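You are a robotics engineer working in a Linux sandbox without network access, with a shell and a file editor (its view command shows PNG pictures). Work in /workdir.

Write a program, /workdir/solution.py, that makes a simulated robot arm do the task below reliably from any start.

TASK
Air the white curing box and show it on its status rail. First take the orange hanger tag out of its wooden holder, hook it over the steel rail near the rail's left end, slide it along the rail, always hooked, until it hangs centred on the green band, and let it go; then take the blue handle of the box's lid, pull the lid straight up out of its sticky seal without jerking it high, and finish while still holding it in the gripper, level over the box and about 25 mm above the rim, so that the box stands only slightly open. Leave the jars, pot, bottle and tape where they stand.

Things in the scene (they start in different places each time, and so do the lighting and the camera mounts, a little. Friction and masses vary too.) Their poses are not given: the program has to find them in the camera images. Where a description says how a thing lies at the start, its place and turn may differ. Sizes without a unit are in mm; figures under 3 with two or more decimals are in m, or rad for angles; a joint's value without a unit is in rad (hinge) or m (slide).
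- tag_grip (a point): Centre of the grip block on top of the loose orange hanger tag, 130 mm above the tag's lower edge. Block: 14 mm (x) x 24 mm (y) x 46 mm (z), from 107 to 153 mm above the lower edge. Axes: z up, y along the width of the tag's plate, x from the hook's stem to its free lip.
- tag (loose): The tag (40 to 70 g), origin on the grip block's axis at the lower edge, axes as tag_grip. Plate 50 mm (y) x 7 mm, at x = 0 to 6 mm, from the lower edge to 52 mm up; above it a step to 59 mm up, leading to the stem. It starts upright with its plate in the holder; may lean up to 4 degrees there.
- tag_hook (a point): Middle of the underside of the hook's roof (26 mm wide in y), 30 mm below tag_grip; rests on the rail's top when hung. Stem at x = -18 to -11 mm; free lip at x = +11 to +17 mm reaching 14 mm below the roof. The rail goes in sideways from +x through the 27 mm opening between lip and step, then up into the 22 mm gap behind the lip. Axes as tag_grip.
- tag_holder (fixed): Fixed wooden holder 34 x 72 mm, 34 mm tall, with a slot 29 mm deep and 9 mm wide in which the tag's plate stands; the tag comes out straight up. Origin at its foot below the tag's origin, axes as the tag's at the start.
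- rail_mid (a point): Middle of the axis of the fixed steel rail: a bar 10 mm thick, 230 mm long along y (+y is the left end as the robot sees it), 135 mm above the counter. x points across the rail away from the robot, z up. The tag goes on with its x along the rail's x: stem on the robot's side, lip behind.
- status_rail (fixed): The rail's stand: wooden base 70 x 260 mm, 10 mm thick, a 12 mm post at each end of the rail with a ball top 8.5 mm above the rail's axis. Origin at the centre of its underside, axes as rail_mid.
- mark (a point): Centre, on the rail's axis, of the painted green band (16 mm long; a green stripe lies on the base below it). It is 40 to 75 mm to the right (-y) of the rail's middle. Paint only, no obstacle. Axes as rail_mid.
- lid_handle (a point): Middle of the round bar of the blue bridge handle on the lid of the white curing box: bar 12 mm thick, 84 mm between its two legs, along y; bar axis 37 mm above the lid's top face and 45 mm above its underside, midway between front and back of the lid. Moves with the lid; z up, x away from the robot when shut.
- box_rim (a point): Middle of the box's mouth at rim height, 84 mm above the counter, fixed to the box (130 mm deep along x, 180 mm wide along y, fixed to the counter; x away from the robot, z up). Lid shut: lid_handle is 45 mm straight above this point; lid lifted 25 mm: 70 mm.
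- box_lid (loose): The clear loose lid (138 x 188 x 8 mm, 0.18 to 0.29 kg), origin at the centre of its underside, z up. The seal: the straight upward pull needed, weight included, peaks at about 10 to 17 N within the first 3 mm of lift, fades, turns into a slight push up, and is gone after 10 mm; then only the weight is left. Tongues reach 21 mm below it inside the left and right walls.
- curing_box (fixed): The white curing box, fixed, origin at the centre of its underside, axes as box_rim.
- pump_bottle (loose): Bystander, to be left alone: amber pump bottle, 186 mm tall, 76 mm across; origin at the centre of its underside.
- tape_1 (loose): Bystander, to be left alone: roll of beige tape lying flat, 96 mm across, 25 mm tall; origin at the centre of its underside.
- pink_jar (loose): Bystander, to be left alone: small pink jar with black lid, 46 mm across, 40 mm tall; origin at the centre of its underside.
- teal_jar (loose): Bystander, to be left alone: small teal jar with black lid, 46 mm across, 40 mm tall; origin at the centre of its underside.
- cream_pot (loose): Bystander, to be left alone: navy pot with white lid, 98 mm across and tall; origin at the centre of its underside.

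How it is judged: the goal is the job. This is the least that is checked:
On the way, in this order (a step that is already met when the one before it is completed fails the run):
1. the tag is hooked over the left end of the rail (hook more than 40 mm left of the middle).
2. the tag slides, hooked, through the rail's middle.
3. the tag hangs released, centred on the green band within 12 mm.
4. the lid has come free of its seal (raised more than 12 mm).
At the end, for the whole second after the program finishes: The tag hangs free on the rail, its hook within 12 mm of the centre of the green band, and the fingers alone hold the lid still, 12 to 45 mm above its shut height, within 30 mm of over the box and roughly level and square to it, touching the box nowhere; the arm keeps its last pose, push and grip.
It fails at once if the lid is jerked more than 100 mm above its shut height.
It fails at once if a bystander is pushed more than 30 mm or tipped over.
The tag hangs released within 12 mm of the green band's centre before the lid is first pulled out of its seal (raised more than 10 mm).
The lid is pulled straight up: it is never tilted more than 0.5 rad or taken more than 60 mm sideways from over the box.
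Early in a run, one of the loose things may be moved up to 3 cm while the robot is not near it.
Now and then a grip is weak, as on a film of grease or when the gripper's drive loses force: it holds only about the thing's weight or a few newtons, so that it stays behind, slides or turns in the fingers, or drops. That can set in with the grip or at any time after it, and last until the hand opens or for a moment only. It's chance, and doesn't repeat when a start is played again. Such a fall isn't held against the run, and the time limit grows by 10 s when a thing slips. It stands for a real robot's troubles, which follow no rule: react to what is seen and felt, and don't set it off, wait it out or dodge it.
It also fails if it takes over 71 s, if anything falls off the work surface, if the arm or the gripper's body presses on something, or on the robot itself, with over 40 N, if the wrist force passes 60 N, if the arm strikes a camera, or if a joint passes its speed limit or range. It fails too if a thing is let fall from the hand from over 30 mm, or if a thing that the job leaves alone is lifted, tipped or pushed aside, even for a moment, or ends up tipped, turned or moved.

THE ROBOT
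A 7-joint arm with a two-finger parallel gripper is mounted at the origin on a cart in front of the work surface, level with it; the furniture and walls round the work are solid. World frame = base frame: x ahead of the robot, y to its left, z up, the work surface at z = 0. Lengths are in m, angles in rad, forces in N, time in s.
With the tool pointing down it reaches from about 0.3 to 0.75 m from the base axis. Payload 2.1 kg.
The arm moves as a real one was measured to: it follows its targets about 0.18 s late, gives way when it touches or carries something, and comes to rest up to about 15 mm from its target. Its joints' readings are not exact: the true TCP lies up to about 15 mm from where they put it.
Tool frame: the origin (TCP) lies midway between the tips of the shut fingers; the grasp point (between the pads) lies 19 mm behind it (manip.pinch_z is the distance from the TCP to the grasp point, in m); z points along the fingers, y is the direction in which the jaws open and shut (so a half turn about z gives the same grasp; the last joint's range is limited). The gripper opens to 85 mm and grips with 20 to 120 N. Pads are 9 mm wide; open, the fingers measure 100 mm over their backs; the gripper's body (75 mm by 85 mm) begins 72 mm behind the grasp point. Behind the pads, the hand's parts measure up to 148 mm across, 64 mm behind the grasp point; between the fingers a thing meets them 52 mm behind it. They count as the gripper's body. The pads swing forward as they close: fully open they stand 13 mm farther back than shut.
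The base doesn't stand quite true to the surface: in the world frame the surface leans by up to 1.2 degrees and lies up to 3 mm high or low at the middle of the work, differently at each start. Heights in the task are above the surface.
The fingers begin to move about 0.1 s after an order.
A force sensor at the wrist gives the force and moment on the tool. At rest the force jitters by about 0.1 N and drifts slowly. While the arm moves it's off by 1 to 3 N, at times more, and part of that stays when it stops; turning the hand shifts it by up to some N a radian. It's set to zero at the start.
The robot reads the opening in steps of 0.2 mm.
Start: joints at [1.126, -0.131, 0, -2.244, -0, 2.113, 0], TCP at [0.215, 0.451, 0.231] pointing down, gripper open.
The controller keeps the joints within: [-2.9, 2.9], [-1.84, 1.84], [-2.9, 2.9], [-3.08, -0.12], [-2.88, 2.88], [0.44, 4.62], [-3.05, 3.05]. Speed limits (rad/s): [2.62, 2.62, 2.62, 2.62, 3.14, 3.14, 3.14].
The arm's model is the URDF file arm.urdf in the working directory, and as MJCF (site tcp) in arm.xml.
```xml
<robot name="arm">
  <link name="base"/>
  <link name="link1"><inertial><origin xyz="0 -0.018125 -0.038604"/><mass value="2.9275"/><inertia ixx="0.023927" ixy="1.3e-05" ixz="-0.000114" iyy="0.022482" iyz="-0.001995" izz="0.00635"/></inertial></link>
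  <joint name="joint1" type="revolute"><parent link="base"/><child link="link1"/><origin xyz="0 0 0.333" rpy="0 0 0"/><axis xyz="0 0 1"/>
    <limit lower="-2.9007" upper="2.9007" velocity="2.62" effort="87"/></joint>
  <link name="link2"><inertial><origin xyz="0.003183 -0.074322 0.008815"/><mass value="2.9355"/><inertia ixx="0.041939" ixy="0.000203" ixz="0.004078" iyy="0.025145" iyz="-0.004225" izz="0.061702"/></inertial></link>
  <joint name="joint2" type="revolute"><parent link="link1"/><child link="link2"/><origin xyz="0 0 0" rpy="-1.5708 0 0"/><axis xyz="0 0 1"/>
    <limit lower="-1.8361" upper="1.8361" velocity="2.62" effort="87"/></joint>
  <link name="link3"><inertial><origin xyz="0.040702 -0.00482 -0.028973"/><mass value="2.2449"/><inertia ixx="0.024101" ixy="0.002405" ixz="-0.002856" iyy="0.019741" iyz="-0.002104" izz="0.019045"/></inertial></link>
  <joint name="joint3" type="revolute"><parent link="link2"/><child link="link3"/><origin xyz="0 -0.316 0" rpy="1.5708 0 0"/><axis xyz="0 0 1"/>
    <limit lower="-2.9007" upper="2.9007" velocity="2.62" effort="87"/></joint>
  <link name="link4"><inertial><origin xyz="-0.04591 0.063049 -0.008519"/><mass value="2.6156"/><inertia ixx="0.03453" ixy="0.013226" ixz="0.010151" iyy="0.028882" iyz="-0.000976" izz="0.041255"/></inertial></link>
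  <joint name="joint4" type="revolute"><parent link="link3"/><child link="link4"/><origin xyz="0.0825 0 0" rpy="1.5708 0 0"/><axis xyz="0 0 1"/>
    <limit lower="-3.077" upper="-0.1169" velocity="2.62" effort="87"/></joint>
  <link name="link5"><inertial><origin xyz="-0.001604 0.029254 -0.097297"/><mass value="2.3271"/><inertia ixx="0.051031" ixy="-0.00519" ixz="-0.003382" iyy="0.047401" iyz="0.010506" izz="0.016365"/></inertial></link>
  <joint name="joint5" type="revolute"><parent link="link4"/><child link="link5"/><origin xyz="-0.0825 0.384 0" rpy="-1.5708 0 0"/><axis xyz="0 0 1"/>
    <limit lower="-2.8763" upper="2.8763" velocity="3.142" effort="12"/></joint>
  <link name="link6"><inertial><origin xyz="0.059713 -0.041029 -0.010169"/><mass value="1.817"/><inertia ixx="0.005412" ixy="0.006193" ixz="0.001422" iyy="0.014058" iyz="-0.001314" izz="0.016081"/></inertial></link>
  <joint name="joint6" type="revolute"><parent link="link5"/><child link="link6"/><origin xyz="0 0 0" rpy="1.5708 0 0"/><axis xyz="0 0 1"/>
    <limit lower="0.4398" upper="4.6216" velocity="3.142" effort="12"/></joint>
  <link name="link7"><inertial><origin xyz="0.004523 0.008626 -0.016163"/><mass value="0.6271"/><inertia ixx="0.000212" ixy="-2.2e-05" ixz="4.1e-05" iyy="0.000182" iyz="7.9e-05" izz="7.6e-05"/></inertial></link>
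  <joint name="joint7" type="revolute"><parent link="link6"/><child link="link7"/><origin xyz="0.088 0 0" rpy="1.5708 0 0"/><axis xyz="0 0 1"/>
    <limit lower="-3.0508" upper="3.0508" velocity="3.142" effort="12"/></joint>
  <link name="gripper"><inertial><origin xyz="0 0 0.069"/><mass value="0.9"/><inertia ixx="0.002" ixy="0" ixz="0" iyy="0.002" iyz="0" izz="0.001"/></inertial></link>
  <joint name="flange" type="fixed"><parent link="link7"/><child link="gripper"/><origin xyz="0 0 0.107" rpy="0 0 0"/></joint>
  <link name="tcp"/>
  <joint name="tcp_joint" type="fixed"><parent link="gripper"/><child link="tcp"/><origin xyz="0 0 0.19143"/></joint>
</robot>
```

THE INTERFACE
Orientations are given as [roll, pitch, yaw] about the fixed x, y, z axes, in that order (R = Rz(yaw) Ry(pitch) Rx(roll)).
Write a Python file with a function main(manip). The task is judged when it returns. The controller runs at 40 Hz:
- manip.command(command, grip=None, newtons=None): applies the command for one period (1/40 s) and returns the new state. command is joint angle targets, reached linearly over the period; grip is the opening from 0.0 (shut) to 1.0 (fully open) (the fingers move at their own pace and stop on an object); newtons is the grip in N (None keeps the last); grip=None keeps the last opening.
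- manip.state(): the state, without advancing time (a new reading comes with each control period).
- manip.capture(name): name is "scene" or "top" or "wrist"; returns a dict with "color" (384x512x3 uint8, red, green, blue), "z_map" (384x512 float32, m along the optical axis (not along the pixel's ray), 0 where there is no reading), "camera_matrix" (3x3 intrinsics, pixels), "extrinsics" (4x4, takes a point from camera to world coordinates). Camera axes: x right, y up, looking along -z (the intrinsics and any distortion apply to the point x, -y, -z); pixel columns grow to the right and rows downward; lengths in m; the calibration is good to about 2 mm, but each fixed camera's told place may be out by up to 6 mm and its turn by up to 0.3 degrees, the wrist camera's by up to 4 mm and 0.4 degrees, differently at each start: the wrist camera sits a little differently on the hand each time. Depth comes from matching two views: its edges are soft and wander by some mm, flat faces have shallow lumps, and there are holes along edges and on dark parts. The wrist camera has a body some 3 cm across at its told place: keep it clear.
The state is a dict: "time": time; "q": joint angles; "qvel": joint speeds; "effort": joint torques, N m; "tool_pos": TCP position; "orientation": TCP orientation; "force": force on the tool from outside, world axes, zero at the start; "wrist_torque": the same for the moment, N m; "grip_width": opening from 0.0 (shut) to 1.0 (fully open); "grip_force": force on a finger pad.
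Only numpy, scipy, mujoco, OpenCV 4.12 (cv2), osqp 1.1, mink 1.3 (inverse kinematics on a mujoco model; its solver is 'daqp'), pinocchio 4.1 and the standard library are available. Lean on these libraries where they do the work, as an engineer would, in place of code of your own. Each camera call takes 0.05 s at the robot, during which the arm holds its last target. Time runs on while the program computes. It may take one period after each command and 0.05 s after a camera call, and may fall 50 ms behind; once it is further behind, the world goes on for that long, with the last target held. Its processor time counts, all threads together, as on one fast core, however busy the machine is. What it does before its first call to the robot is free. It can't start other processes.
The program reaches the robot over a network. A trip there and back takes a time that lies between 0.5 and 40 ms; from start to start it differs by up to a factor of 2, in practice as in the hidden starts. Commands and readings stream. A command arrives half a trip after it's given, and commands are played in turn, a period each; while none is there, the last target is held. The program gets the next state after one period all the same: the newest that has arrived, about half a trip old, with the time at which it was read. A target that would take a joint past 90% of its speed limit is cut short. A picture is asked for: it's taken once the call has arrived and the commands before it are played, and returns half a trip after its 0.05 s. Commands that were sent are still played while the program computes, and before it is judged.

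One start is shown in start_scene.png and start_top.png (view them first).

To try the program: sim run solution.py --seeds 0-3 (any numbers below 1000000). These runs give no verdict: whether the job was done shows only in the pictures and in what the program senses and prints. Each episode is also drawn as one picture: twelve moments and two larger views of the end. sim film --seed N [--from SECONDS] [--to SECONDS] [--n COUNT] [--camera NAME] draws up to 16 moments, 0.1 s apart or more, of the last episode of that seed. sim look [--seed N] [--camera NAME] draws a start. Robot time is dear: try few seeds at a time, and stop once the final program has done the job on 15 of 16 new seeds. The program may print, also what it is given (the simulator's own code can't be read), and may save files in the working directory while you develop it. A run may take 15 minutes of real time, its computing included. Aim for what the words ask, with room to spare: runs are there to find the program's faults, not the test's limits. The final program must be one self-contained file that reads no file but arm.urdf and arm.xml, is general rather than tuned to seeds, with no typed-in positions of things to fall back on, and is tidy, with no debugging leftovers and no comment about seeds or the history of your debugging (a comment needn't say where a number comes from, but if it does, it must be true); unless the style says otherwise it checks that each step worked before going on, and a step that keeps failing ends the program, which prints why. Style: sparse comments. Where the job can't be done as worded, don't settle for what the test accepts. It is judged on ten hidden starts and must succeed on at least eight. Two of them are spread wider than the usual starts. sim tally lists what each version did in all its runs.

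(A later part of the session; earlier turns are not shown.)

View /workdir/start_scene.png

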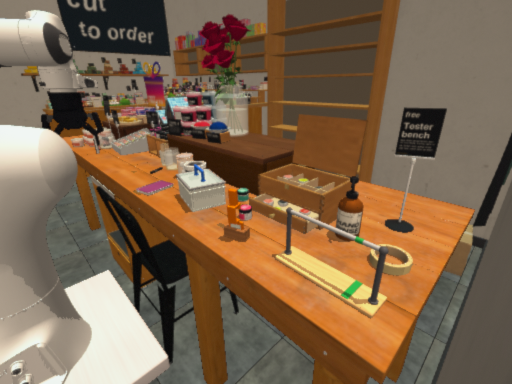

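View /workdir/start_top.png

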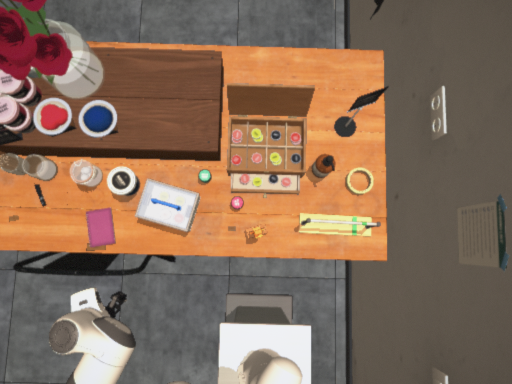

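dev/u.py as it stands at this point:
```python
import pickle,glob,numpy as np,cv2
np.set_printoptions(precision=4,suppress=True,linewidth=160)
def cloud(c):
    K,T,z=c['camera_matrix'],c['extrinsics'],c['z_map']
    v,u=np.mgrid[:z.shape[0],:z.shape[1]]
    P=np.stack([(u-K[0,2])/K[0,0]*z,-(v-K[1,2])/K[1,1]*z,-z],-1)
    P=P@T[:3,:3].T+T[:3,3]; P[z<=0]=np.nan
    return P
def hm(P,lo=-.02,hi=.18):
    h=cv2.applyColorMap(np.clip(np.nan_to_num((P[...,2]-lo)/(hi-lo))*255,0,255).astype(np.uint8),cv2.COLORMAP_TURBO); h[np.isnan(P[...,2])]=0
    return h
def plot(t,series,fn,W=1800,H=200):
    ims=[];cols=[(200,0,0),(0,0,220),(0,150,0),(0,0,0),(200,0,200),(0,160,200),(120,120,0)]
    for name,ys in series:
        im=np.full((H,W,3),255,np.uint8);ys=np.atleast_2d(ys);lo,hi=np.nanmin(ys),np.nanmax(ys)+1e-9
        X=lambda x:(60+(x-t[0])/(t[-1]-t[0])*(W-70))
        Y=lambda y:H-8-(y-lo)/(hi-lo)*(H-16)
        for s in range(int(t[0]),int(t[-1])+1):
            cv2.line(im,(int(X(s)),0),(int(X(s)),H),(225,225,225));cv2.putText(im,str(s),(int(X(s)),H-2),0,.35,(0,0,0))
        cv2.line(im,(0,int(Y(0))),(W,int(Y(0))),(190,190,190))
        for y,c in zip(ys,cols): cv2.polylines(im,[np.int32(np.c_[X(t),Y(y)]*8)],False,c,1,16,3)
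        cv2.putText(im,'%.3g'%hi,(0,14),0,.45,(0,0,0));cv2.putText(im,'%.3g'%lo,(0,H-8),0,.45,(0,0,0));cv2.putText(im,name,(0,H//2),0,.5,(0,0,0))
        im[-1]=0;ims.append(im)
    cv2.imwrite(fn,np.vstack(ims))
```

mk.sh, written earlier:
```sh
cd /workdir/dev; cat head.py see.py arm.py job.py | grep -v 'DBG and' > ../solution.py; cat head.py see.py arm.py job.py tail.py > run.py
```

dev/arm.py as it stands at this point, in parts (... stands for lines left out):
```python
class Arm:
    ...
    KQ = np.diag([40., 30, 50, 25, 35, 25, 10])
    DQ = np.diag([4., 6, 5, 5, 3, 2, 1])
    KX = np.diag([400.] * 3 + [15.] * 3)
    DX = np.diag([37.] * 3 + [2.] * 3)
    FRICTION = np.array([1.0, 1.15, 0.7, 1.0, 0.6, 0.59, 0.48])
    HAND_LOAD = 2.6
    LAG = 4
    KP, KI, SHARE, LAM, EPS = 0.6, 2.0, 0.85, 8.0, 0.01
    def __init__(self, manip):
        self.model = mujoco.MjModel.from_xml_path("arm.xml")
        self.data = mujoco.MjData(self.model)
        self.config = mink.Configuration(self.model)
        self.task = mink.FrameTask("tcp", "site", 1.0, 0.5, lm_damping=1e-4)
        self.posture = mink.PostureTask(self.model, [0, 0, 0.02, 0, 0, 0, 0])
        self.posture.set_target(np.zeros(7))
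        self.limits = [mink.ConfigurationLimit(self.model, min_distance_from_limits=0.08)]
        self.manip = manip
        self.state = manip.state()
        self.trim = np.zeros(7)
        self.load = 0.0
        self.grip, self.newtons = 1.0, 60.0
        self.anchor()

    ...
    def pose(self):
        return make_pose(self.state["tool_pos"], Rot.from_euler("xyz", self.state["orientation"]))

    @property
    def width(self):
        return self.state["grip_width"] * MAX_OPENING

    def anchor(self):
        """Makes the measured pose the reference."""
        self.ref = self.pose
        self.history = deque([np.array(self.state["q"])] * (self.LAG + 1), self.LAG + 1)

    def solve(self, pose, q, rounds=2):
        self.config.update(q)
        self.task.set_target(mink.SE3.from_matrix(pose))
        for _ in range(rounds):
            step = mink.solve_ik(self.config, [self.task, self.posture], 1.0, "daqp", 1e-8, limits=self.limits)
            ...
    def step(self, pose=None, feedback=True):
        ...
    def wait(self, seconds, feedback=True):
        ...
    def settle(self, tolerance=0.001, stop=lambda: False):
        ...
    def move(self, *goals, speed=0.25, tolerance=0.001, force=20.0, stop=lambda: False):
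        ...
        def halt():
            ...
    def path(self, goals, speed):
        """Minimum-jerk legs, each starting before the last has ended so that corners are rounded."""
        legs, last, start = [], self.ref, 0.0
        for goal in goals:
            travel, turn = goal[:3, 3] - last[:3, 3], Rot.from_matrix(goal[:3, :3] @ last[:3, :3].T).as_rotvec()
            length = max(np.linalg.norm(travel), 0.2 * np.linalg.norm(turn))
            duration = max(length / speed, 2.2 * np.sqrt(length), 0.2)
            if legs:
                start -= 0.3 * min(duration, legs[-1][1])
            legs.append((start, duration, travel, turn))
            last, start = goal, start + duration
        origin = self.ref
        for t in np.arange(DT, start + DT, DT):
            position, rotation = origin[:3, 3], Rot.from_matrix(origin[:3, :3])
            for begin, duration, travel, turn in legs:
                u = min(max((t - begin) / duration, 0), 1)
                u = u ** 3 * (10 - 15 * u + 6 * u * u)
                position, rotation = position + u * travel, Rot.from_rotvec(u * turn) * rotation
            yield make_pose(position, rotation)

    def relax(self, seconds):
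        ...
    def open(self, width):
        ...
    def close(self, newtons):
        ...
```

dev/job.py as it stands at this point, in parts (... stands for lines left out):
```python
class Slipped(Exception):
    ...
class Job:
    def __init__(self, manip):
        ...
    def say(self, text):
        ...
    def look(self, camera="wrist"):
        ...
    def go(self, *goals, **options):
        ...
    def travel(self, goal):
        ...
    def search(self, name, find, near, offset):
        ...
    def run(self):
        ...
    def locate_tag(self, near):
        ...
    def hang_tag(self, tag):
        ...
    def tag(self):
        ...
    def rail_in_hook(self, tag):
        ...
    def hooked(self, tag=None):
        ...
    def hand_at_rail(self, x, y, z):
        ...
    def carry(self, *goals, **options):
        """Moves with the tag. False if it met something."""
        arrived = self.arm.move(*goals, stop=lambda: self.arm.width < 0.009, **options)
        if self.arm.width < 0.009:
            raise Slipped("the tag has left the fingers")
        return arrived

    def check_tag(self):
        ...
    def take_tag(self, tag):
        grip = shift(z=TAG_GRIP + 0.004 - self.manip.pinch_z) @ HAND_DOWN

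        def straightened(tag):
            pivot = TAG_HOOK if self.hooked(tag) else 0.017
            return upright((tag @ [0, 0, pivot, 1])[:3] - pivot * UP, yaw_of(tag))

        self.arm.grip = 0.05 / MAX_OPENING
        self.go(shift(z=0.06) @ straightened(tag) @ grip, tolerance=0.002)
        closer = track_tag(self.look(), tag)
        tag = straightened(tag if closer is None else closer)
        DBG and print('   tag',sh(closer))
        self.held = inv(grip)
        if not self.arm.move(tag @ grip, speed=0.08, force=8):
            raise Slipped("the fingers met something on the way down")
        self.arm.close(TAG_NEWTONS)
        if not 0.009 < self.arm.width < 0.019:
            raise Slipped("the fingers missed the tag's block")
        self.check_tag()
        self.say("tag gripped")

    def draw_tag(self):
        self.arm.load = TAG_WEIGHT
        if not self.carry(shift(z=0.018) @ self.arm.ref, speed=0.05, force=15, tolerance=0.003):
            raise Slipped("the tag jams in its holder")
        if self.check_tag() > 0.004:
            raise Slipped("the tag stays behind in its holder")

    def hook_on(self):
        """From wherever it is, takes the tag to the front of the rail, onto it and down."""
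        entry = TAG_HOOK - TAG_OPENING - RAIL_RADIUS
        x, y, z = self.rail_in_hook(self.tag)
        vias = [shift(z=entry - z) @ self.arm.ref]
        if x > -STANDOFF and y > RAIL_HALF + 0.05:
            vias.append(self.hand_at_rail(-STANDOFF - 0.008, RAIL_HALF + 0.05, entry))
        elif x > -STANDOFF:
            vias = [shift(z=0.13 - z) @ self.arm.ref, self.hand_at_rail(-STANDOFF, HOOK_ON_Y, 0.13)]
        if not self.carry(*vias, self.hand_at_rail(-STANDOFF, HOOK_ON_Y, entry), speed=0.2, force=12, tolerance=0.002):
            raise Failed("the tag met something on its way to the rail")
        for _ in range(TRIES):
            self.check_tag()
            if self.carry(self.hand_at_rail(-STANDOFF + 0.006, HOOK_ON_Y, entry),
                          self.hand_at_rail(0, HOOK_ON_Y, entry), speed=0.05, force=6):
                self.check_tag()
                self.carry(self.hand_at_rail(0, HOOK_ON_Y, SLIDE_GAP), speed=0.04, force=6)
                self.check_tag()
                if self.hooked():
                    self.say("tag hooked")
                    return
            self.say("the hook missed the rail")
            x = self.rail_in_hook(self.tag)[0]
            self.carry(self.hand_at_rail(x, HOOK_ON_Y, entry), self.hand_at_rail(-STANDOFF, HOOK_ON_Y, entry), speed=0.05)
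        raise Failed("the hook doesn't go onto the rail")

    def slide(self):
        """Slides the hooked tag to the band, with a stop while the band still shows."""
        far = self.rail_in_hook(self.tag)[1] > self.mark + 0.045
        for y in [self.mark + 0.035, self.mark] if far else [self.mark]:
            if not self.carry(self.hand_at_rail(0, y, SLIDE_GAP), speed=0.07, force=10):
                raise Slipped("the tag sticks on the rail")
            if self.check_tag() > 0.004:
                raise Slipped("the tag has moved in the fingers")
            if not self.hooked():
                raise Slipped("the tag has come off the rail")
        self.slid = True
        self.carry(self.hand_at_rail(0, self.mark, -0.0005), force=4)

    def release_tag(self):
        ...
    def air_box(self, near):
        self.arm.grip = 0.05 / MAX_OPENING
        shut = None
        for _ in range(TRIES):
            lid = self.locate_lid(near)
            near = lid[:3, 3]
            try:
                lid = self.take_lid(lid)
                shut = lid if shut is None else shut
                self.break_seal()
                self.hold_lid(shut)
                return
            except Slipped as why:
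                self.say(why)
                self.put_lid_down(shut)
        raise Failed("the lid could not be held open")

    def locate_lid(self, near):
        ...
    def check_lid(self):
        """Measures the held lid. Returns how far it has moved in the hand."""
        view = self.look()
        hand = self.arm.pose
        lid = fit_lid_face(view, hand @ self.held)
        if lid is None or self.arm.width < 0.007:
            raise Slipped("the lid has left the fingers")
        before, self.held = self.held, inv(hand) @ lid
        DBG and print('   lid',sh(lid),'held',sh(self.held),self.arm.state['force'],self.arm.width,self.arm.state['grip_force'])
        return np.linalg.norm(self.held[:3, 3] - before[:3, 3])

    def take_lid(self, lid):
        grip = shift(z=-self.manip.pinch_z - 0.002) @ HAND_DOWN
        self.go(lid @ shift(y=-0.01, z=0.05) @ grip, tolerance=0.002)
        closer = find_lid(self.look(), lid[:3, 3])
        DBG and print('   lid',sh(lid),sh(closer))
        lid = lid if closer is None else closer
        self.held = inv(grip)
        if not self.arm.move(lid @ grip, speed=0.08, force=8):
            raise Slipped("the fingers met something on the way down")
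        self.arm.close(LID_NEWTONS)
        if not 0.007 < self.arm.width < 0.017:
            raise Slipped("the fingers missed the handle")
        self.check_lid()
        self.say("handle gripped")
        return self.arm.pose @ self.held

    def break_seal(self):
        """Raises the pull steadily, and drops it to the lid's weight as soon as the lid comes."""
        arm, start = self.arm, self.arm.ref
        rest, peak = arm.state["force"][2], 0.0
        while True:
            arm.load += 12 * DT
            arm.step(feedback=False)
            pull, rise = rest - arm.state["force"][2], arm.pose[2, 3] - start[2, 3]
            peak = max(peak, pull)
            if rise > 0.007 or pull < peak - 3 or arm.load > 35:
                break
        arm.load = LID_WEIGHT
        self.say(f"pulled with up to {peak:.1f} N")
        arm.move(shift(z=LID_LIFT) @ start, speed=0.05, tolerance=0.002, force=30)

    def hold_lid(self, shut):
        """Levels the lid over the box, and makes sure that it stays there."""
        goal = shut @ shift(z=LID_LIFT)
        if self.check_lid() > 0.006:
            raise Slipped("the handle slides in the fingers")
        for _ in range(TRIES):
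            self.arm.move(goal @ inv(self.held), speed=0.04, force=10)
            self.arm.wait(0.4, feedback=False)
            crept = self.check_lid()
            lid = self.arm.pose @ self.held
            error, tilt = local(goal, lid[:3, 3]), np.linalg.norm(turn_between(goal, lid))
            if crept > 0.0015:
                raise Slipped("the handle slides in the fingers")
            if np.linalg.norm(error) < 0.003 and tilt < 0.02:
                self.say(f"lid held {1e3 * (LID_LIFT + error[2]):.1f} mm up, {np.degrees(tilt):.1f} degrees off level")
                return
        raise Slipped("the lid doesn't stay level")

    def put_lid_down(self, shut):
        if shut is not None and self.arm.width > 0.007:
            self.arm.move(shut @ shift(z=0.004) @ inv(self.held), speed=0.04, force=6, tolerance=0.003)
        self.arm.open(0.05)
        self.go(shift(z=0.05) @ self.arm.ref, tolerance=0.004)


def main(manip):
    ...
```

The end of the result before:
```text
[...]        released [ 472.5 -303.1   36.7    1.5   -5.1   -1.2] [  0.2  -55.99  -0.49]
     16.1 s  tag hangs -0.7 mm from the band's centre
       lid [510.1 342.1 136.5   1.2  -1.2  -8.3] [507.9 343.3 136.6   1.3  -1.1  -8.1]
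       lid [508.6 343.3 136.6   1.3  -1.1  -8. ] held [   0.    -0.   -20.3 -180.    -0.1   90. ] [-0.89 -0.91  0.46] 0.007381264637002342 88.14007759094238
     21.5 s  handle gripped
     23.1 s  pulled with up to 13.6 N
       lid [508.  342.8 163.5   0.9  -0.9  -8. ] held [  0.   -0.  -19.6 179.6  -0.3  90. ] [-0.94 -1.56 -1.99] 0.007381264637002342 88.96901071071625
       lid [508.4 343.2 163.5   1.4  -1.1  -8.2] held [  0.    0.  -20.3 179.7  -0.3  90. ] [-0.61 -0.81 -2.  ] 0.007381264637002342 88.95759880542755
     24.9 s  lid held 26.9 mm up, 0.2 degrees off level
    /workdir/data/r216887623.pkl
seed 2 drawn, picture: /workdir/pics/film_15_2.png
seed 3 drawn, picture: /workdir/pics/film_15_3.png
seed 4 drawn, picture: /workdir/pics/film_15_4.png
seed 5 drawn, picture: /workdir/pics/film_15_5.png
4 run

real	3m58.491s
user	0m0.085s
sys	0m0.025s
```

```bash
cd /workdir/dev; cat > pl.py <<'E'
from u import *
import sys
caps,log=pickle.load(open(sys.argv[1],'rb'));a,b=float(sys.argv[2]),float(sys.argv[3])
log=[l for l in log if a<l[2]['time']<b]
t=np.array([l[2]['time'] for l in log]);g=lambda k:np.array([l[2][k] for l in log]);r=np.array([l[1][:3,3] for l in log]);p=g('tool_pos')
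rl=np.r_[r[:1].repeat(4,0),r[:-4]]
plot(t,[('z',[p[:,2]*1e3,r[:,2]*1e3]),('err',np.clip((p-rl).T*1e3,-8,8)),('F',g('force').T),('M',g('wrist_torque').T),('w',np.clip(g('grip_width')*85,0,20)),('gf',g('grip_force')),('qv',g('qvel').T)],sys.argv[4])
E
python3 pl.py ../data/r216960345.pkl 19 39 t.png;python3 pl.py ../data/r216946386.pkl 0 18 s.png
```

View /workdir/dev/t.png

View /workdir/dev/s.png

View /workdir/pics/film_15_2.png

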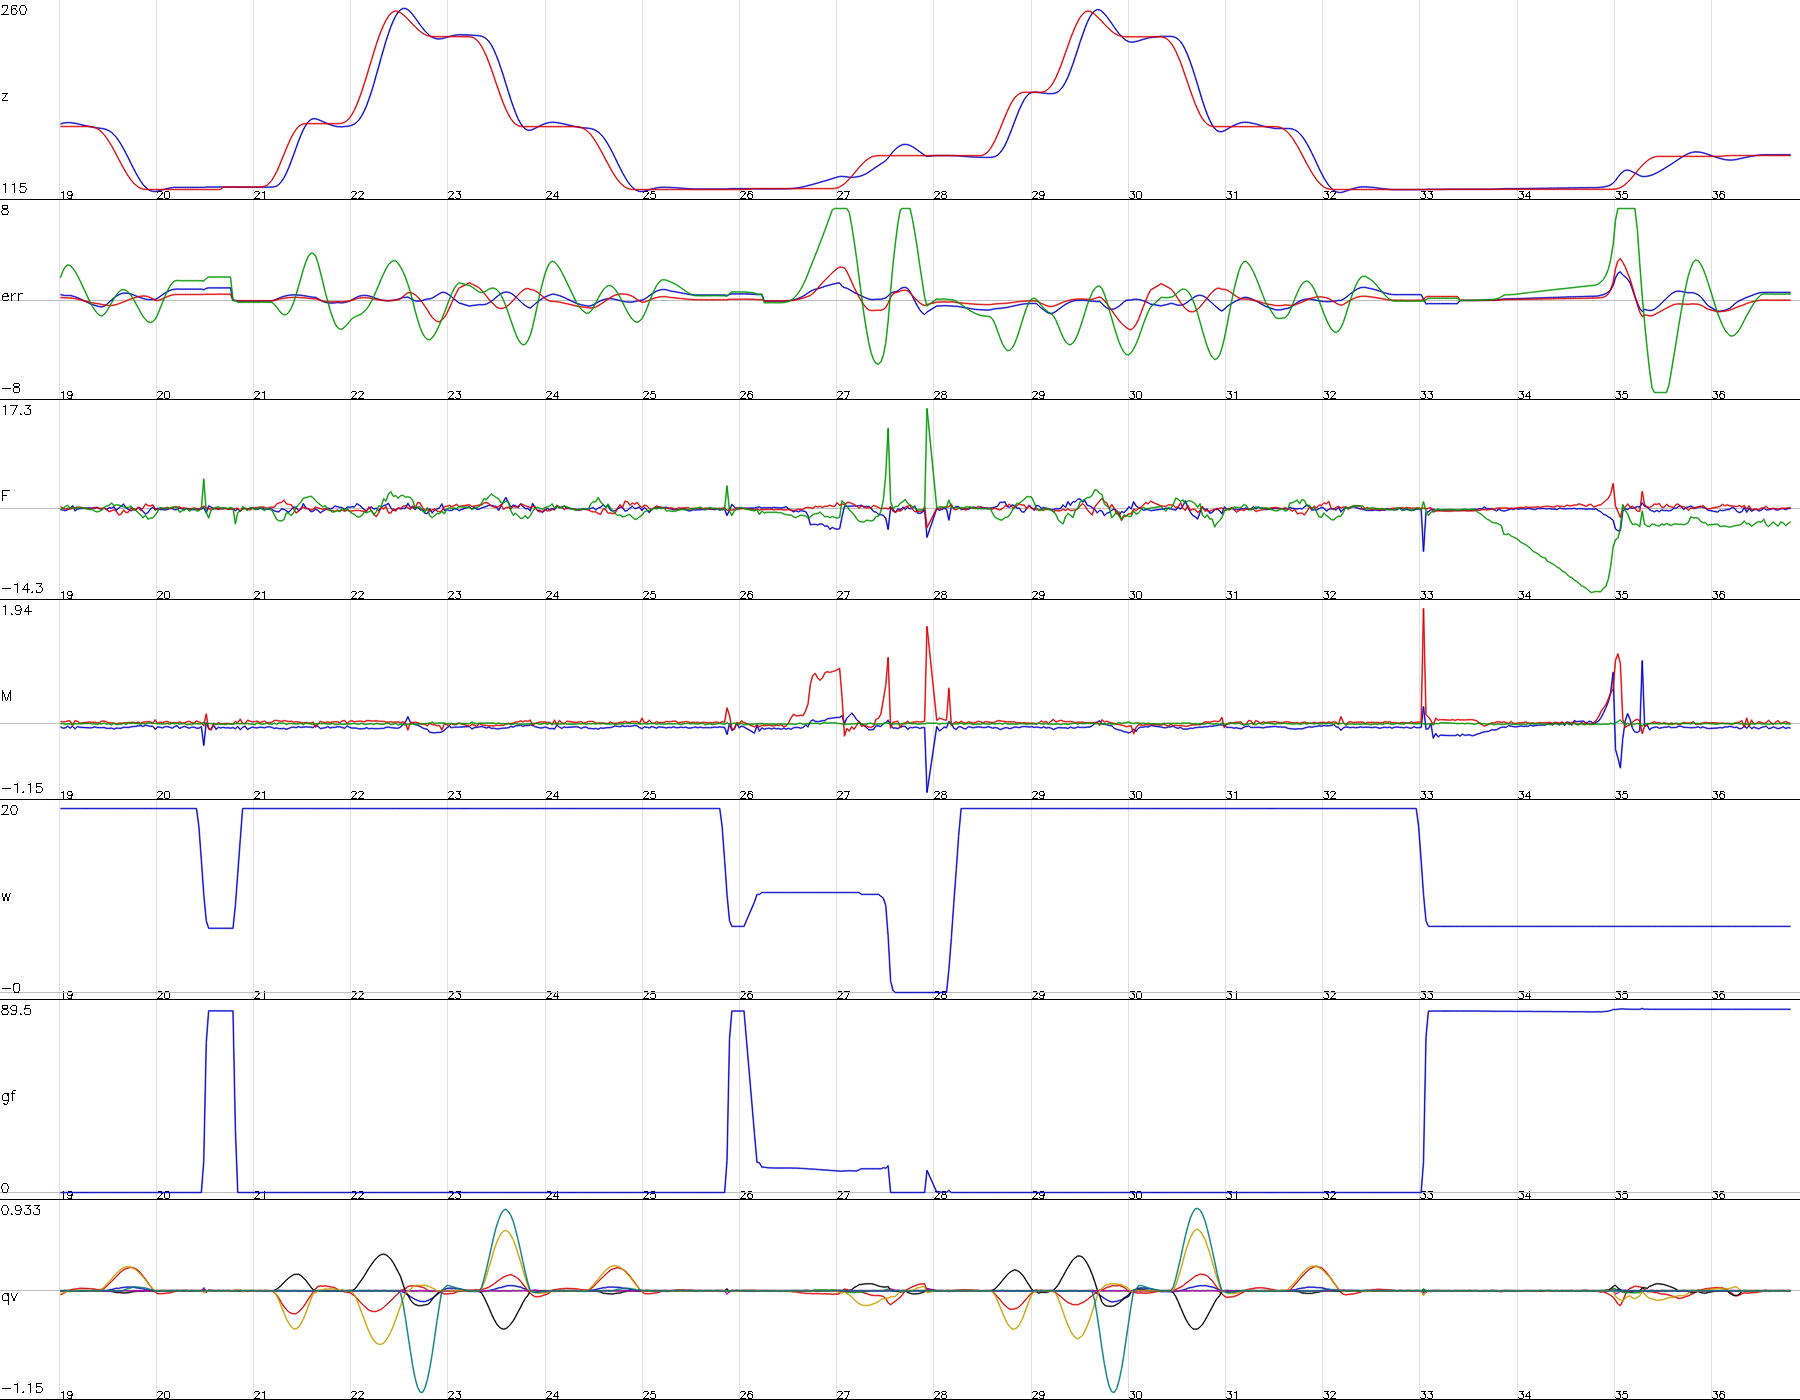

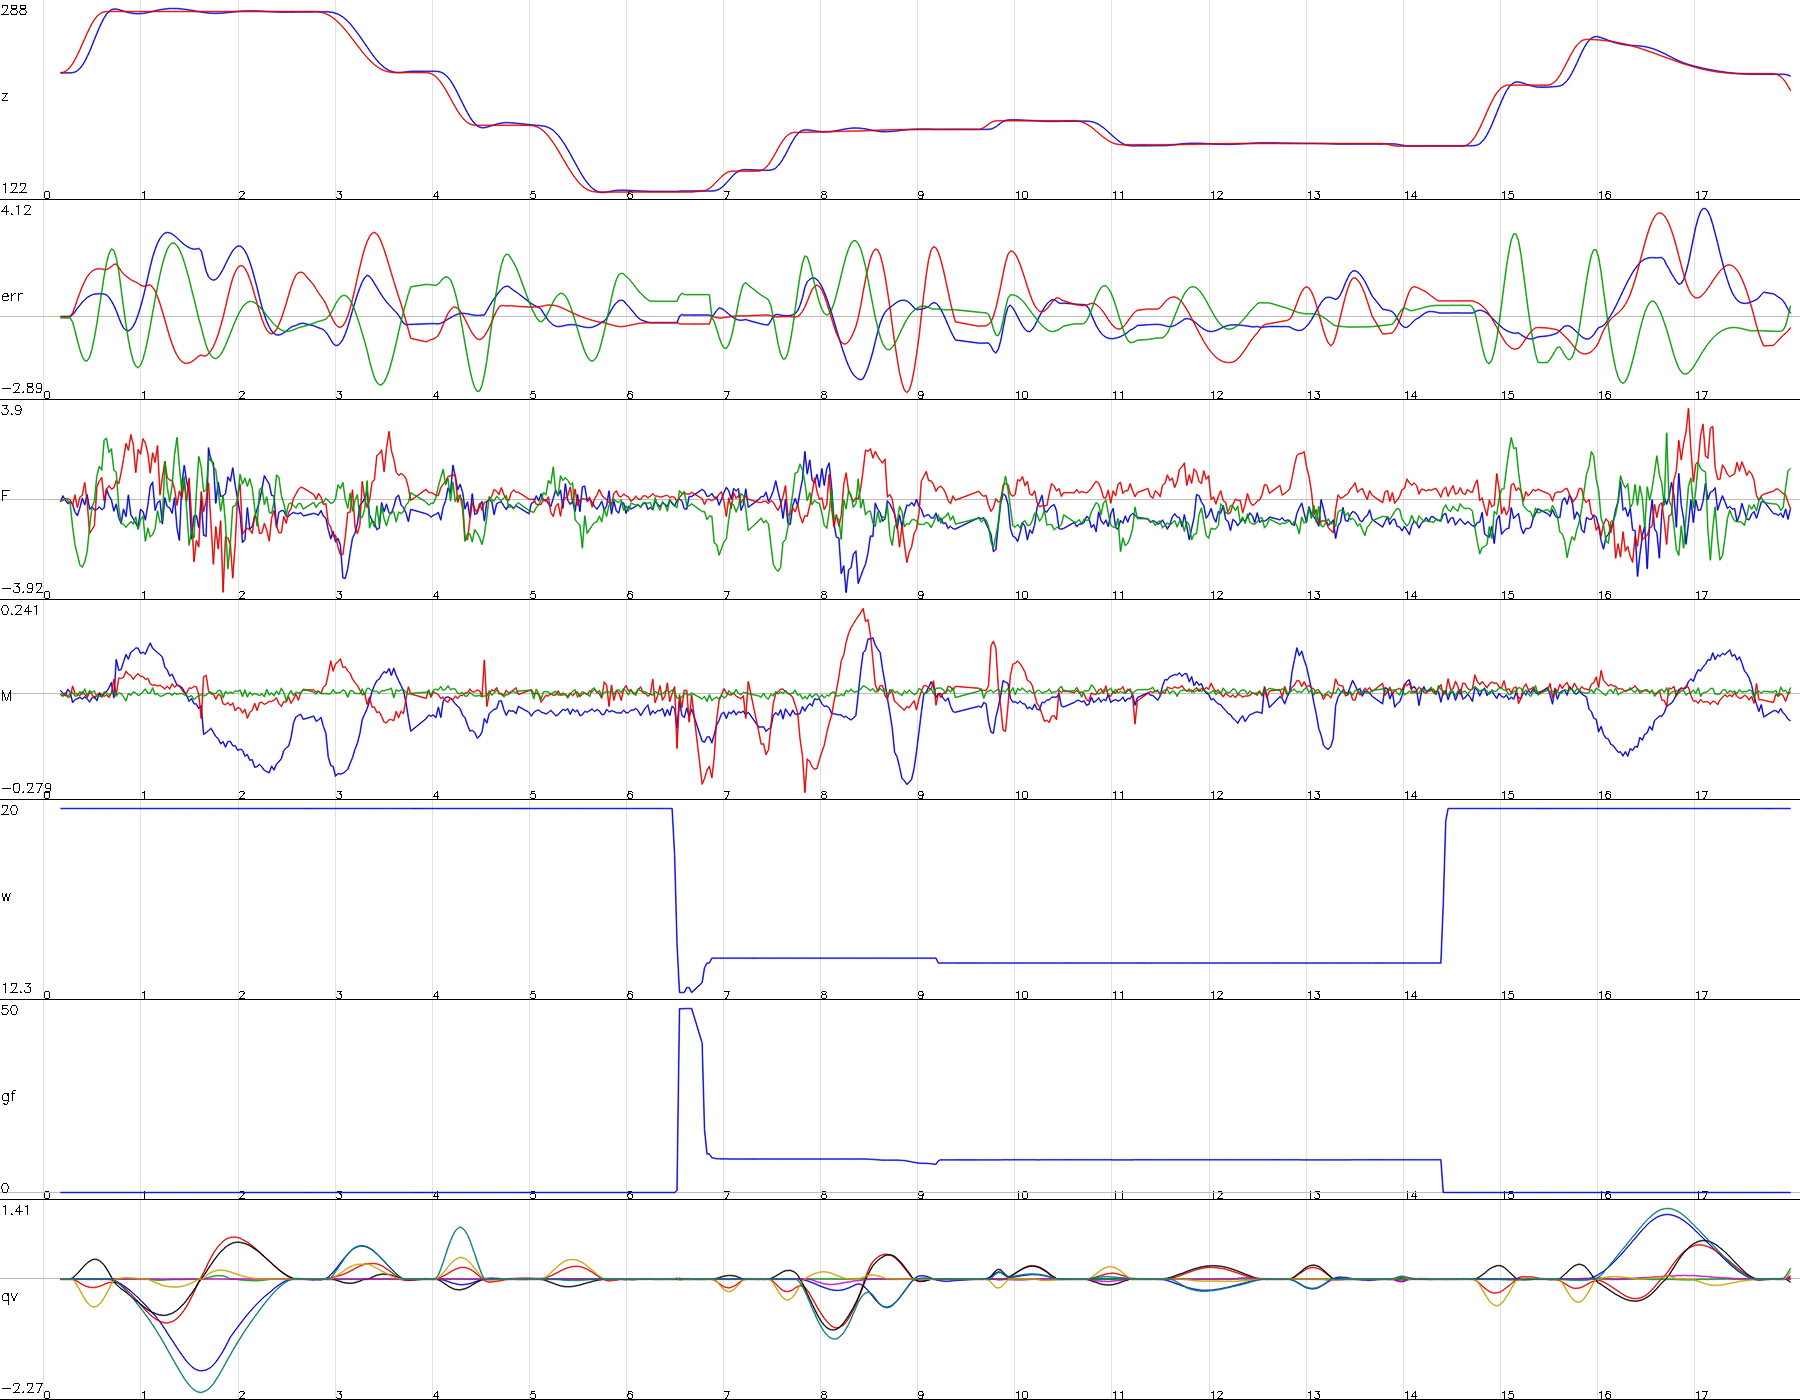

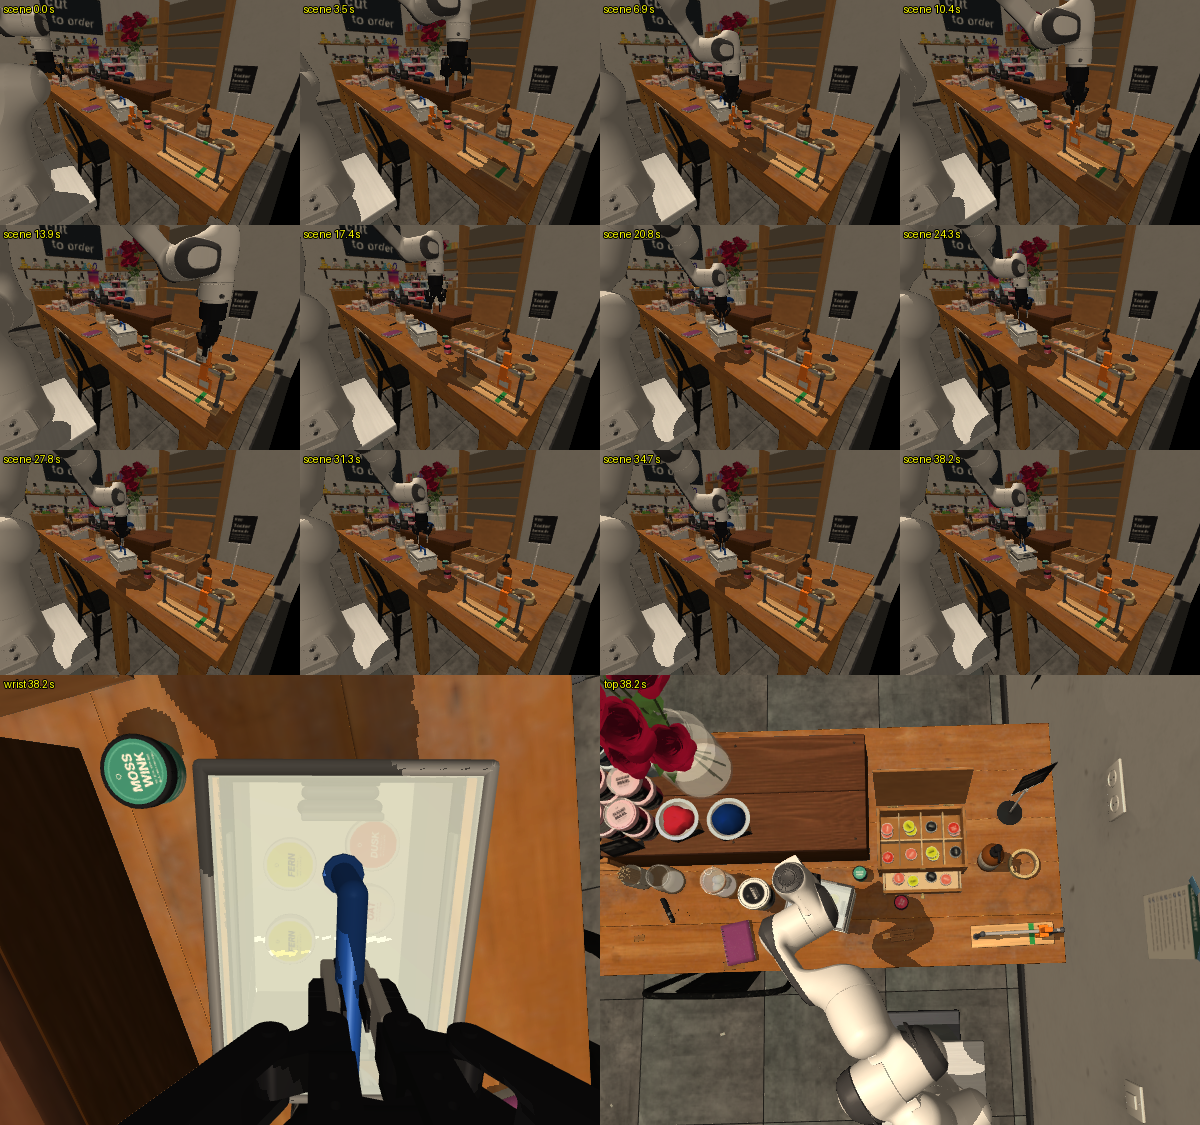

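```bash
cd /workdir/dev; python3 - <<'E'
def rep(s,a,b):
    assert s.count(a)==1,(s.count(a),a);return s.replace(a,b)
s=open('arm.py').read()
s=rep(s,"2.2 * np.sqrt(length), 0.2)","2.8 * np.sqrt(length), 0.25)")
s=rep(s,'''    def anchor(self):
        """Makes the measured pose the reference."""
        self.ref = self.pose
        self.history = deque([np.array(self.state["q"])] * (self.LAG + 1), self.LAG + 1)
''','''    @property
    def empty(self):
        return self.width < 0.004

    @property
    def weak(self):
        return self.empty or self.state["grip_force"] < 0.5 * self.newtons

    def anchor(self, pose=None):
        """Restarts the reference at the measured pose, or at one close to it."""
        q = np.array(self.state["q"])
        self.ref = self.pose if pose is None else pose
        self.history = deque([q if pose is None else self.solve(pose, q)] * (self.LAG + 1), self.LAG + 1)
''')
s=rep(s,"        self.data = mujoco","        self.model.body_mass[-1] += self.HAND_LOAD / 9.81\n        self.data = mujoco")
open('arm.py','w').write(s)
s=open('job.py').read()
s=rep(s,'''        arrived = self.arm.move(*goals, stop=lambda: self.arm.width < 0.009, **options)
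        if self.arm.width < 0.009:
            raise Slipped("the tag has left the fingers")
        return arrived
''','''        arrived = self.arm.move(*goals, stop=lambda: self.arm.empty, **options)
        if self.arm.empty:
            raise Slipped("the tag has left the fingers")
        return arrived

    def check_grip(self):
        if self.arm.weak:
            raise Slipped("the grip is empty" if self.arm.empty else "the grip is weak")
''')
s=rep(s,'''        if not 0.009 < self.arm.width < 0.019:
            raise Slipped("the fingers missed the tag's block")
        self.check_tag()
''','''        if not 0.009 < self.arm.width < 0.019:
            raise Slipped("the fingers missed the tag's block")
        self.check_tag()
        self.check_grip()
''')
a=s.index("    def draw_tag");b=s.index("    def hook_on")
s=s[:a]+'''    def draw_tag(self):
        """Lifts the tag part of the way out of its slot, and puts it back if it doesn't follow firmly."""
        seat = self.tag
        self.arm.load = TAG_WEIGHT
        try:
            if not self.carry(shift(z=0.016) @ self.arm.ref, speed=0.05, force=15, tolerance=0.003):
                raise Slipped("the tag jams in its holder")
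            if self.check_tag() > 0.003:
                raise Slipped("the tag stays behind in its holder")
            self.check_grip()
        except Slipped:
            if not self.arm.empty:
                self.arm.move(shift(z=seat[2, 3] - self.tag[2, 3]) @ self.arm.ref, speed=0.05, force=5, tolerance=0.003)
            raise

'''+s[b:]
s=rep(s,'''            if not self.carry(self.hand_at_rail(0, y, SLIDE_GAP)''','''            self.check_grip()
            if not self.carry(self.hand_at_rail(0, y, SLIDE_GAP)''')
s=rep(s,"self.break_seal()","self.break_seal(shut)")
s=rep(s,"if lid is None or self.arm.width < 0.007:","self.check_grip()\n        if lid is None:")
s=rep(s,"if not 0.007 < self.arm.width < 0.017:","if self.arm.width > 0.017:")
s=rep(s,"def break_seal(self):","def break_seal(self, shut):")
s=rep(s,"            pull, rise =","            self.check_grip()\n            pull, rise =")
s=rep(s,'''        arm.move(shift(z=LID_LIFT) @ start, speed=0.05, tolerance=0.002, force=30)
''','''        arm.anchor(shift(z=0.016) @ start)
        arm.move(shut @ shift(z=LID_LIFT) @ inv(self.held), tolerance=0.002, force=30, stop=lambda: arm.weak)
''')
s=rep(s,"speed=0.04, force=10)\n            self.arm.wait","speed=0.04, force=10, stop=lambda: self.arm.weak)\n            self.arm.wait")
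s=rep(s,'''        if shut is not None and self.arm.width > 0.007:
            self.arm.move(shut @ shift(z=0.004) @ inv(self.held), speed=0.04, force=6, tolerance=0.003)
''','''        self.arm.load = 0.0
        if shut is not None and not self.arm.empty:
            self.arm.move(shut @ inv(self.held), speed=0.05, force=8, tolerance=0.004)
''')
s=rep(s,'''            lid = self.locate_lid(near)
            near = lid[:3, 3]
''','''            lid = None if shut is None else find_lid(self.look(), near)
            lid = self.locate_lid(near) if lid is None else lid
            near = lid[:3, 3]
''')
open('job.py','w').write(s)
s=open('head.py').read()
s=rep(s,"90.0, 2.3","60.0, 2.3")
open('head.py','w').write(s)
E
sh mk.sh; cd ..; time sim run dev/run.py --seeds 6-13 > dev/o1.txt; grep -v "^       held" dev/o1.txt
```

```text
seed 6: ran (30.67 s, 0.16 s of it while the program computed)
  peaks (forces smoothed over 0.04 s; joint_speed as a share of its limit): {'wrist_N': 14.0, 'joint_speed': 0.55}
  printed:
      3.1 s  rail found, band 46 mm right of its middle
       match [np.float64(0.93), np.float64(0.79)] 1011
       tag [524.2 -30.7  16.4   0.8  -2.3  15.8]
      7.1 s  tag gripped
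       match [np.float64(0.9), np.float64(0.9)] 3034
      8.3 s  the tag stays behind in its holder
       released [524.2 -31.8  16.5   0.5  -0.6  16.7] [-13.56 201.63 -35.25]
       tag [524.  -31.4  16.5   0.7  -0.5  16.2]
     11.7 s  tag gripped
     16.1 s  tag hooked
       released [ 565.9 -275.4   50.8    0.3    0.3    7.8] [ -0.17 -46.74  -0.9 ]
     20.1 s  tag hangs -0.6 mm from the band's centre
       lid [498.7 376.4 143.4   0.5  -0.6   0.3] [497.2 375.7 143.1   0.5  -0.5   0.1]
       lid [497.3 375.4 143.1   0.6  -0.6   0.2] held [  -0.     0.   -20.2 -179.9   -0.    90. ] [-1.82  0.78  0.04] 0.008201405152224823 58.66035372018814
     25.7 s  handle gripped
     27.4 s  pulled with up to 13.8 N
       lid [497.6 375.4 172.7   0.5  -0.7   0.2] held [  0.   -0.  -20.1 179.9   0.   90. ] [-1.76  0.86 -0.9 ] 0.008201405152224823 59.516165256500244
       lid [497.1 375.4 168.8   0.4  -0.6   0.1] held [  0.   -0.  -20.1 179.8   0.1  90. ] [-2.13  0.14 -1.8 ] 0.008201405152224823 59.514186680316925
     29.3 s  lid held 25.7 mm up, 0.2 degrees off level
    /workdir/data/r217317326.pkl
seed 7: ran (26.12 s)
  peaks (forces smoothed over 0.04 s; joint_speed as a share of its limit): {'wrist_N': 13.84, 'joint_speed': 0.6}
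  printed:
      3.1 s  rail found, band 54 mm right of its middle
       match [np.float64(0.91), np.float64(0.8)] 948
       tag [499.5 -54.7   9.4   2.4  -3.2 -28. ]
      7.4 s  tag gripped
     11.4 s  tag hooked
       released [ 505.9 -325.1   41.2    1.1   -0.8  -11.5] [ -0.81 -55.47  -0.53]
     15.6 s  tag hangs -1.3 mm from the band's centre
       lid [481.2 219.9 138.1   1.4  -1.5 -12.6] [479.5 220.1 138.1   1.5  -1.6 -12.2]
       lid [479.5 220.1 138.    1.6  -1.4 -12.1] held [   0.     0.   -20.1 -179.9   -0.2   90. ] [-0.81  0.31  0.71] 0.008406440281030445 58.60118418931961
     21.1 s  handle gripped
     22.9 s  pulled with up to 14.5 N
       lid [479.2 220.2 166.1   1.4  -1.6 -12.2] held [ -0.    0.  -20.4 179.7  -0.1  90. ] [-0.26  0.33 -2.18] 0.008406440281030445 59.44672644138336
       lid [478.9 218.9 164.1   1.5  -1.4 -12.3] held [ -0.    0.  -20.1 179.7  -0.1  90. ] [-0.51  0.25 -2.53] 0.008406440281030445 59.45272743701935
     24.7 s  lid held 26.1 mm up, 0.2 degrees off level
    /workdir/data/r217269351.pkl
seed 8: ran (26.73 s)
  peaks (forces smoothed over 0.04 s; joint_speed as a share of its limit): {'wrist_N': 14.23, 'joint_speed': 0.59}
  printed:
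      3.2 s  rail found, band 56 mm right of its middle
       match [np.float64(0.9), np.float64(0.75)] 986
       tag [434.9 -23.8  11.9   0.8  -2.7 -18.6]
      7.6 s  tag gripped
     11.8 s  tag hooked
       released [ 548.6 -348.9   48.4   -0.3   -0.3    3.5] [ -0.76 -56.87  -0.5 ]
     16.0 s  tag hangs -1.1 mm from the band's centre
       lid [497.2 342.4 136.4   0.3  -0.7 -16.3] [495.6 342.  136.3   0.4  -0.6 -16.2]
       lid [495.3 342.  136.2   0.5  -0.6 -16.1] held [   0.    -0.   -20.3 -180.    -0.    90. ] [ 0.74 -0.58  0.1 ] 0.008406440281030445 58.61109405755997
     21.7 s  handle gripped
     23.5 s  pulled with up to 14.6 N
       lid [495.2 341.6 165.    0.4  -0.7 -16.1] held [ -0.    0.  -20.3 179.8   0.   90. ] [ 0.72 -0.41 -1.66] 0.008406440281030445 59.47606801986694
       lid [495.4 341.8 162.1   0.3  -0.6 -16.1] held [ -0.    0.  -20.3 179.8  -0.   90. ] [ 0.95 -0.26 -2.54] 0.008406440281030445 59.476496279239655
     25.4 s  lid held 25.9 mm up, 0.2 degrees off level
    /workdir/data/r217271685.pkl
seed 9: ran (35.03 s)
  peaks (forces smoothed over 0.04 s; joint_speed as a share of its limit): {'wrist_N': 14.04, 'joint_speed': 0.63}
  printed:
      3.2 s  rail found, band 72 mm right of its middle
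       match [np.float64(0.9), np.float64(0.79)] 1037
       tag [528.5 -53.4  10.2  -0.6  -2.4  10.5]
      7.5 s  tag gripped
     12.0 s  tag hooked
       released [ 486.8 -360.6   48.9   -0.6    1.1    0.1] [ -0.02 -72.92  -1.47]
     16.8 s  tag hangs -0.7 mm from the band's centre
       lid [510.7 172.3 132.4  -0.9  -0.3   8.8] [509.8 172.4 133.   -0.9  -0.4   9.1]
       lid [510.3 172.7 133.5  -0.8  -0.3   9.1] held [  0.    0.  -20.7 180.   -0.2  90. ] [-0.48  1.72  0.57] 0.008611475409836067 58.56493145227432
     22.4 s  handle gripped
     24.1 s  pulled with up to 14.3 N
       lid [511.  173.2 163.   -1.   -0.7   9.2] held [  0.    0.  -21.2 179.8   0.   90. ] [-0.14  2.06 -1.64] 0.008406440281030445 59.4438511133194
       lid [510.2 172.4 157.2  -2.2  -0.3   9.1] held [ -0.    0.  -18.7 178.7  -0.   90. ] [-0.23  1.54 -2.24] 0.008406440281030445 59.48399484157562
     26.4 s  the handle slides in the fingers
       lid [511.9 174.3 138.3  -4.2  -0.3   8. ] [511.4 176.2 138.3  -4.1  -0.4   9. ]
       lid [511.1 176.2 138.7  -4.   -0.4   9.1] held [  -0.     0.   -21.1 -180.     0.    90. ] [0.08 1.88 1.26] 0.008611475409836067 58.54669600725174
     30.7 s  handle gripped
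     31.8 s  pulled with up to 4.1 N
       lid [510.  173.1 158.3  -1.2  -0.3   9.2] held [ -0.   -0.  -21.8 179.7  -0.   90. ] [-0.14  2.05 -2.48] 0.008611475409836067 58.55124682188034
       lid [509.9 172.5 158.8  -1.   -0.3   9. ] held [ -0.   -0.  -21.1 179.7  -0.   90. ] [-0.15  1.55 -2.5 ] 0.008611475409836067 58.549160957336426
     33.6 s  lid held 25.4 mm up, 0.2 degrees off level
    /workdir/data/r217310904.pkl
seed 10: ran (27.39 s)
  peaks (forces smoothed over 0.04 s; joint_speed as a share of its limit): {'wrist_N': 14.85, 'joint_speed': 0.59}
  printed:
      3.2 s  rail found, band 50 mm right of its middle
       match [np.float64(0.95), np.float64(0.83)] 961
       tag [452.4 -51.8   9.8   0.8  -2.7   7.2]
      7.4 s  tag gripped
     11.6 s  tag hooked
       released [ 542.  -323.5   43.     0.1   -0.4   -5.4] [ -0.98 -52.06  -0.8 ]
     16.3 s  tag hangs -2.1 mm from the band's centre
       lid [493.8 377.3 137.9   0.8  -0.6 -16.2] [492.5 377.4 137.9   0.8  -0.6 -16. ]
       lid [490.9 378.1 138.    0.8  -0.5 -15.9] held [ -0.    0.  -20.3 180.    0.1  90. ] [-0.82 -1.15 -0.27] 0.008611475409836067 58.63443195819855
     22.2 s  handle gripped
     24.0 s  pulled with up to 14.9 N
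       lid [490.9 377.5 167.1   0.8  -0.8 -15.9] held [  0.   -0.  -20.4 179.9   0.3  90. ] [-0.37 -0.48 -2.15] 0.008611475409836067 59.46612149477005
       lid [490.1 377.8 163.3   0.8  -0.5 -16. ] held [ -0.    0.  -20.4 179.9   0.3  90. ] [-0.15 -0.32 -2.83] 0.008611475409836067 59.46668118238449
     26.0 s  lid held 25.4 mm up, 0.1 degrees off level
    /workdir/data/r217383528.pkl
seed 11: ran (27.48 s)
  peaks (forces smoothed over 0.04 s; joint_speed as a share of its limit): {'wrist_N': 13.99, 'joint_speed': 0.56}
  printed:
      3.2 s  rail found, band 49 mm right of its middle
       match [np.float64(0.89), np.float64(0.81)] 987
       tag [533.5 -14.2   6.4   0.3  -3.2  -6.8]
      7.5 s  tag gripped
     11.7 s  tag hooked
       released [ 586.1 -315.3   45.    -0.7   -0.9   -1.2] [ -0.22 -49.29  -0.9 ]
     16.2 s  tag hangs -0.7 mm from the band's centre
       lid [574.1 285.2 129.8   0.1  -1.5 -17.2] [573.7 286.2 129.9   0.2  -1.5 -17.1]
       lid [573.6 286.5 129.9   0.3  -1.4 -17.1] held [   0.     0.   -20.8 -180.     0.    90. ] [-0.08 -0.28  0.75] 0.008611475409836067 58.55839043855667
     22.4 s  handle gripped
     24.1 s  pulled with up to 14.9 N
       lid [573.7 286.7 160.2   0.4  -1.6 -17.1] held [  -0.    -0.   -21.2 -180.     0.1   90. ] [-0.13 -0.56 -1.88] 0.008611475409836067 59.463064670562744
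       lid [572.9 286.3 155.1   0.3  -1.4 -17.1] held [   0.     0.   -20.8 -179.9    0.1   90. ] [ 0.33 -0.16 -1.76] 0.009431615925058548 39.84124079346657
     26.1 s  lid held 25.2 mm up, 0.0 degrees off level
    /workdir/data/r217398404.pkl
seed 12: ran (28.07 s)
  peaks (forces smoothed over 0.04 s; joint_speed as a share of its limit): {'wrist_N': 13.85, 'joint_speed': 0.58}
  printed:
      3.3 s  rail found, band 69 mm right of its middle
       match [np.float64(0.91), np.float64(0.77)] 1004
       tag [444.1 -60.9  12.5  -0.9  -4.   19.1]
      7.8 s  tag gripped
     12.1 s  tag hooked
       released [ 575.3 -354.6   53.8   -0.9   -1.2  -12.4] [  0.24 -70.29  -1.17]
     17.2 s  tag hangs -1.4 mm from the band's centre
       lid [588.4 356.2 136.3  -0.1  -2.3 -11.4] [585.8 357.3 136.4   0.1  -2.3 -11.9]
       lid [585.7 357.7 136.5   0.1  -2.3 -11.9] held [   0.     0.   -20.7 -180.     0.    90. ] [-0.3  -0.36  0.26] 0.008406440281030445 58.67015898227692
     22.9 s  handle gripped
     24.7 s  pulled with up to 14.2 N
       lid [585.  357.  167.3  -0.2  -2.6 -11.9] held [ -0.   -0.  -21.4 179.7   0.2  90. ] [-0.5   0.29 -0.89] 0.008406440281030445 59.50659066438675
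       lid [585.5 357.7 162.2   0.   -2.5 -11.9] held [ -0.    0.  -20.7 179.7   0.2  90. ] [-0.08 -0.31 -1.49] 0.008406440281030445 59.49737012386322
     26.7 s  lid held 25.7 mm up, 0.2 degrees off level
    /workdir/data/r217415075.pkl
seed 13: ran (26.69 s)
  peaks (forces smoothed over 0.04 s; joint_speed as a share of its limit): {'wrist_N': 13.54, 'joint_speed': 0.59}
  printed:
      3.1 s  rail found, band 69 mm right of its middle
       match [np.float64(0.86), np.float64(0.78)] 1029
       tag [444.1 -16.3  13.8   0.9  -2.7 -20. ]
      7.4 s  tag gripped
     11.3 s  tag hooked
       released [ 501.5 -289.9   47.7    0.    -1.7   -8.4] [ -1.14 -71.26  -1.22]
     16.0 s  tag hangs -2.2 mm from the band's centre
       lid [544.9 265.4 139.6   0.1  -0.4  -9. ] [543.4 266.5 139.4   0.1  -0.4  -8.9]
       lid [543.4 266.8 139.2   0.2  -0.4  -8.9] held [ -0.   -0.  -19.9 180.    0.   90. ] [ 0.07 -1.16  1.21] 0.008201405152224823 58.66024374961853
     21.6 s  handle gripped
     23.4 s  pulled with up to 15.0 N
       lid [543.6 266.4 168.8   0.   -0.5  -8.9] held [  0.   -0.  -20.  179.8  -0.1  90. ] [ 0.67 -0.67 -1.61] 0.008201405152224823 59.46870535612106
       lid [543.7 266.5 164.9  -0.   -0.6  -8.9] held [ -0.   -0.  -19.9 179.7  -0.   90. ] [ 0.2  -0.9  -2.07] 0.008201405152224823 59.46671783924103
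     25.3 s  lid held 25.7 mm up, 0.3 degrees off level
    /workdir/data/r217416075.pkl
seed 6 drawn, picture: /workdir/pics/film_23_6.png
seed 7 drawn, picture: /workdir/pics/film_23_7.png
seed 8 drawn, picture: /workdir/pics/film_23_8.png
seed 9 drawn, picture: /workdir/pics/film_23_9.png
seed 10 drawn, picture: /workdir/pics/film_23_10.png
seed 11 drawn, picture: /workdir/pics/film_23_11.png
seed 12 drawn, picture: /workdir/pics/film_23_12.png
seed 13 drawn, picture: /workdir/pics/film_23_13.png
8 run

real	5m18.355s
user	0m0.071s
sys	0m0.039s
```

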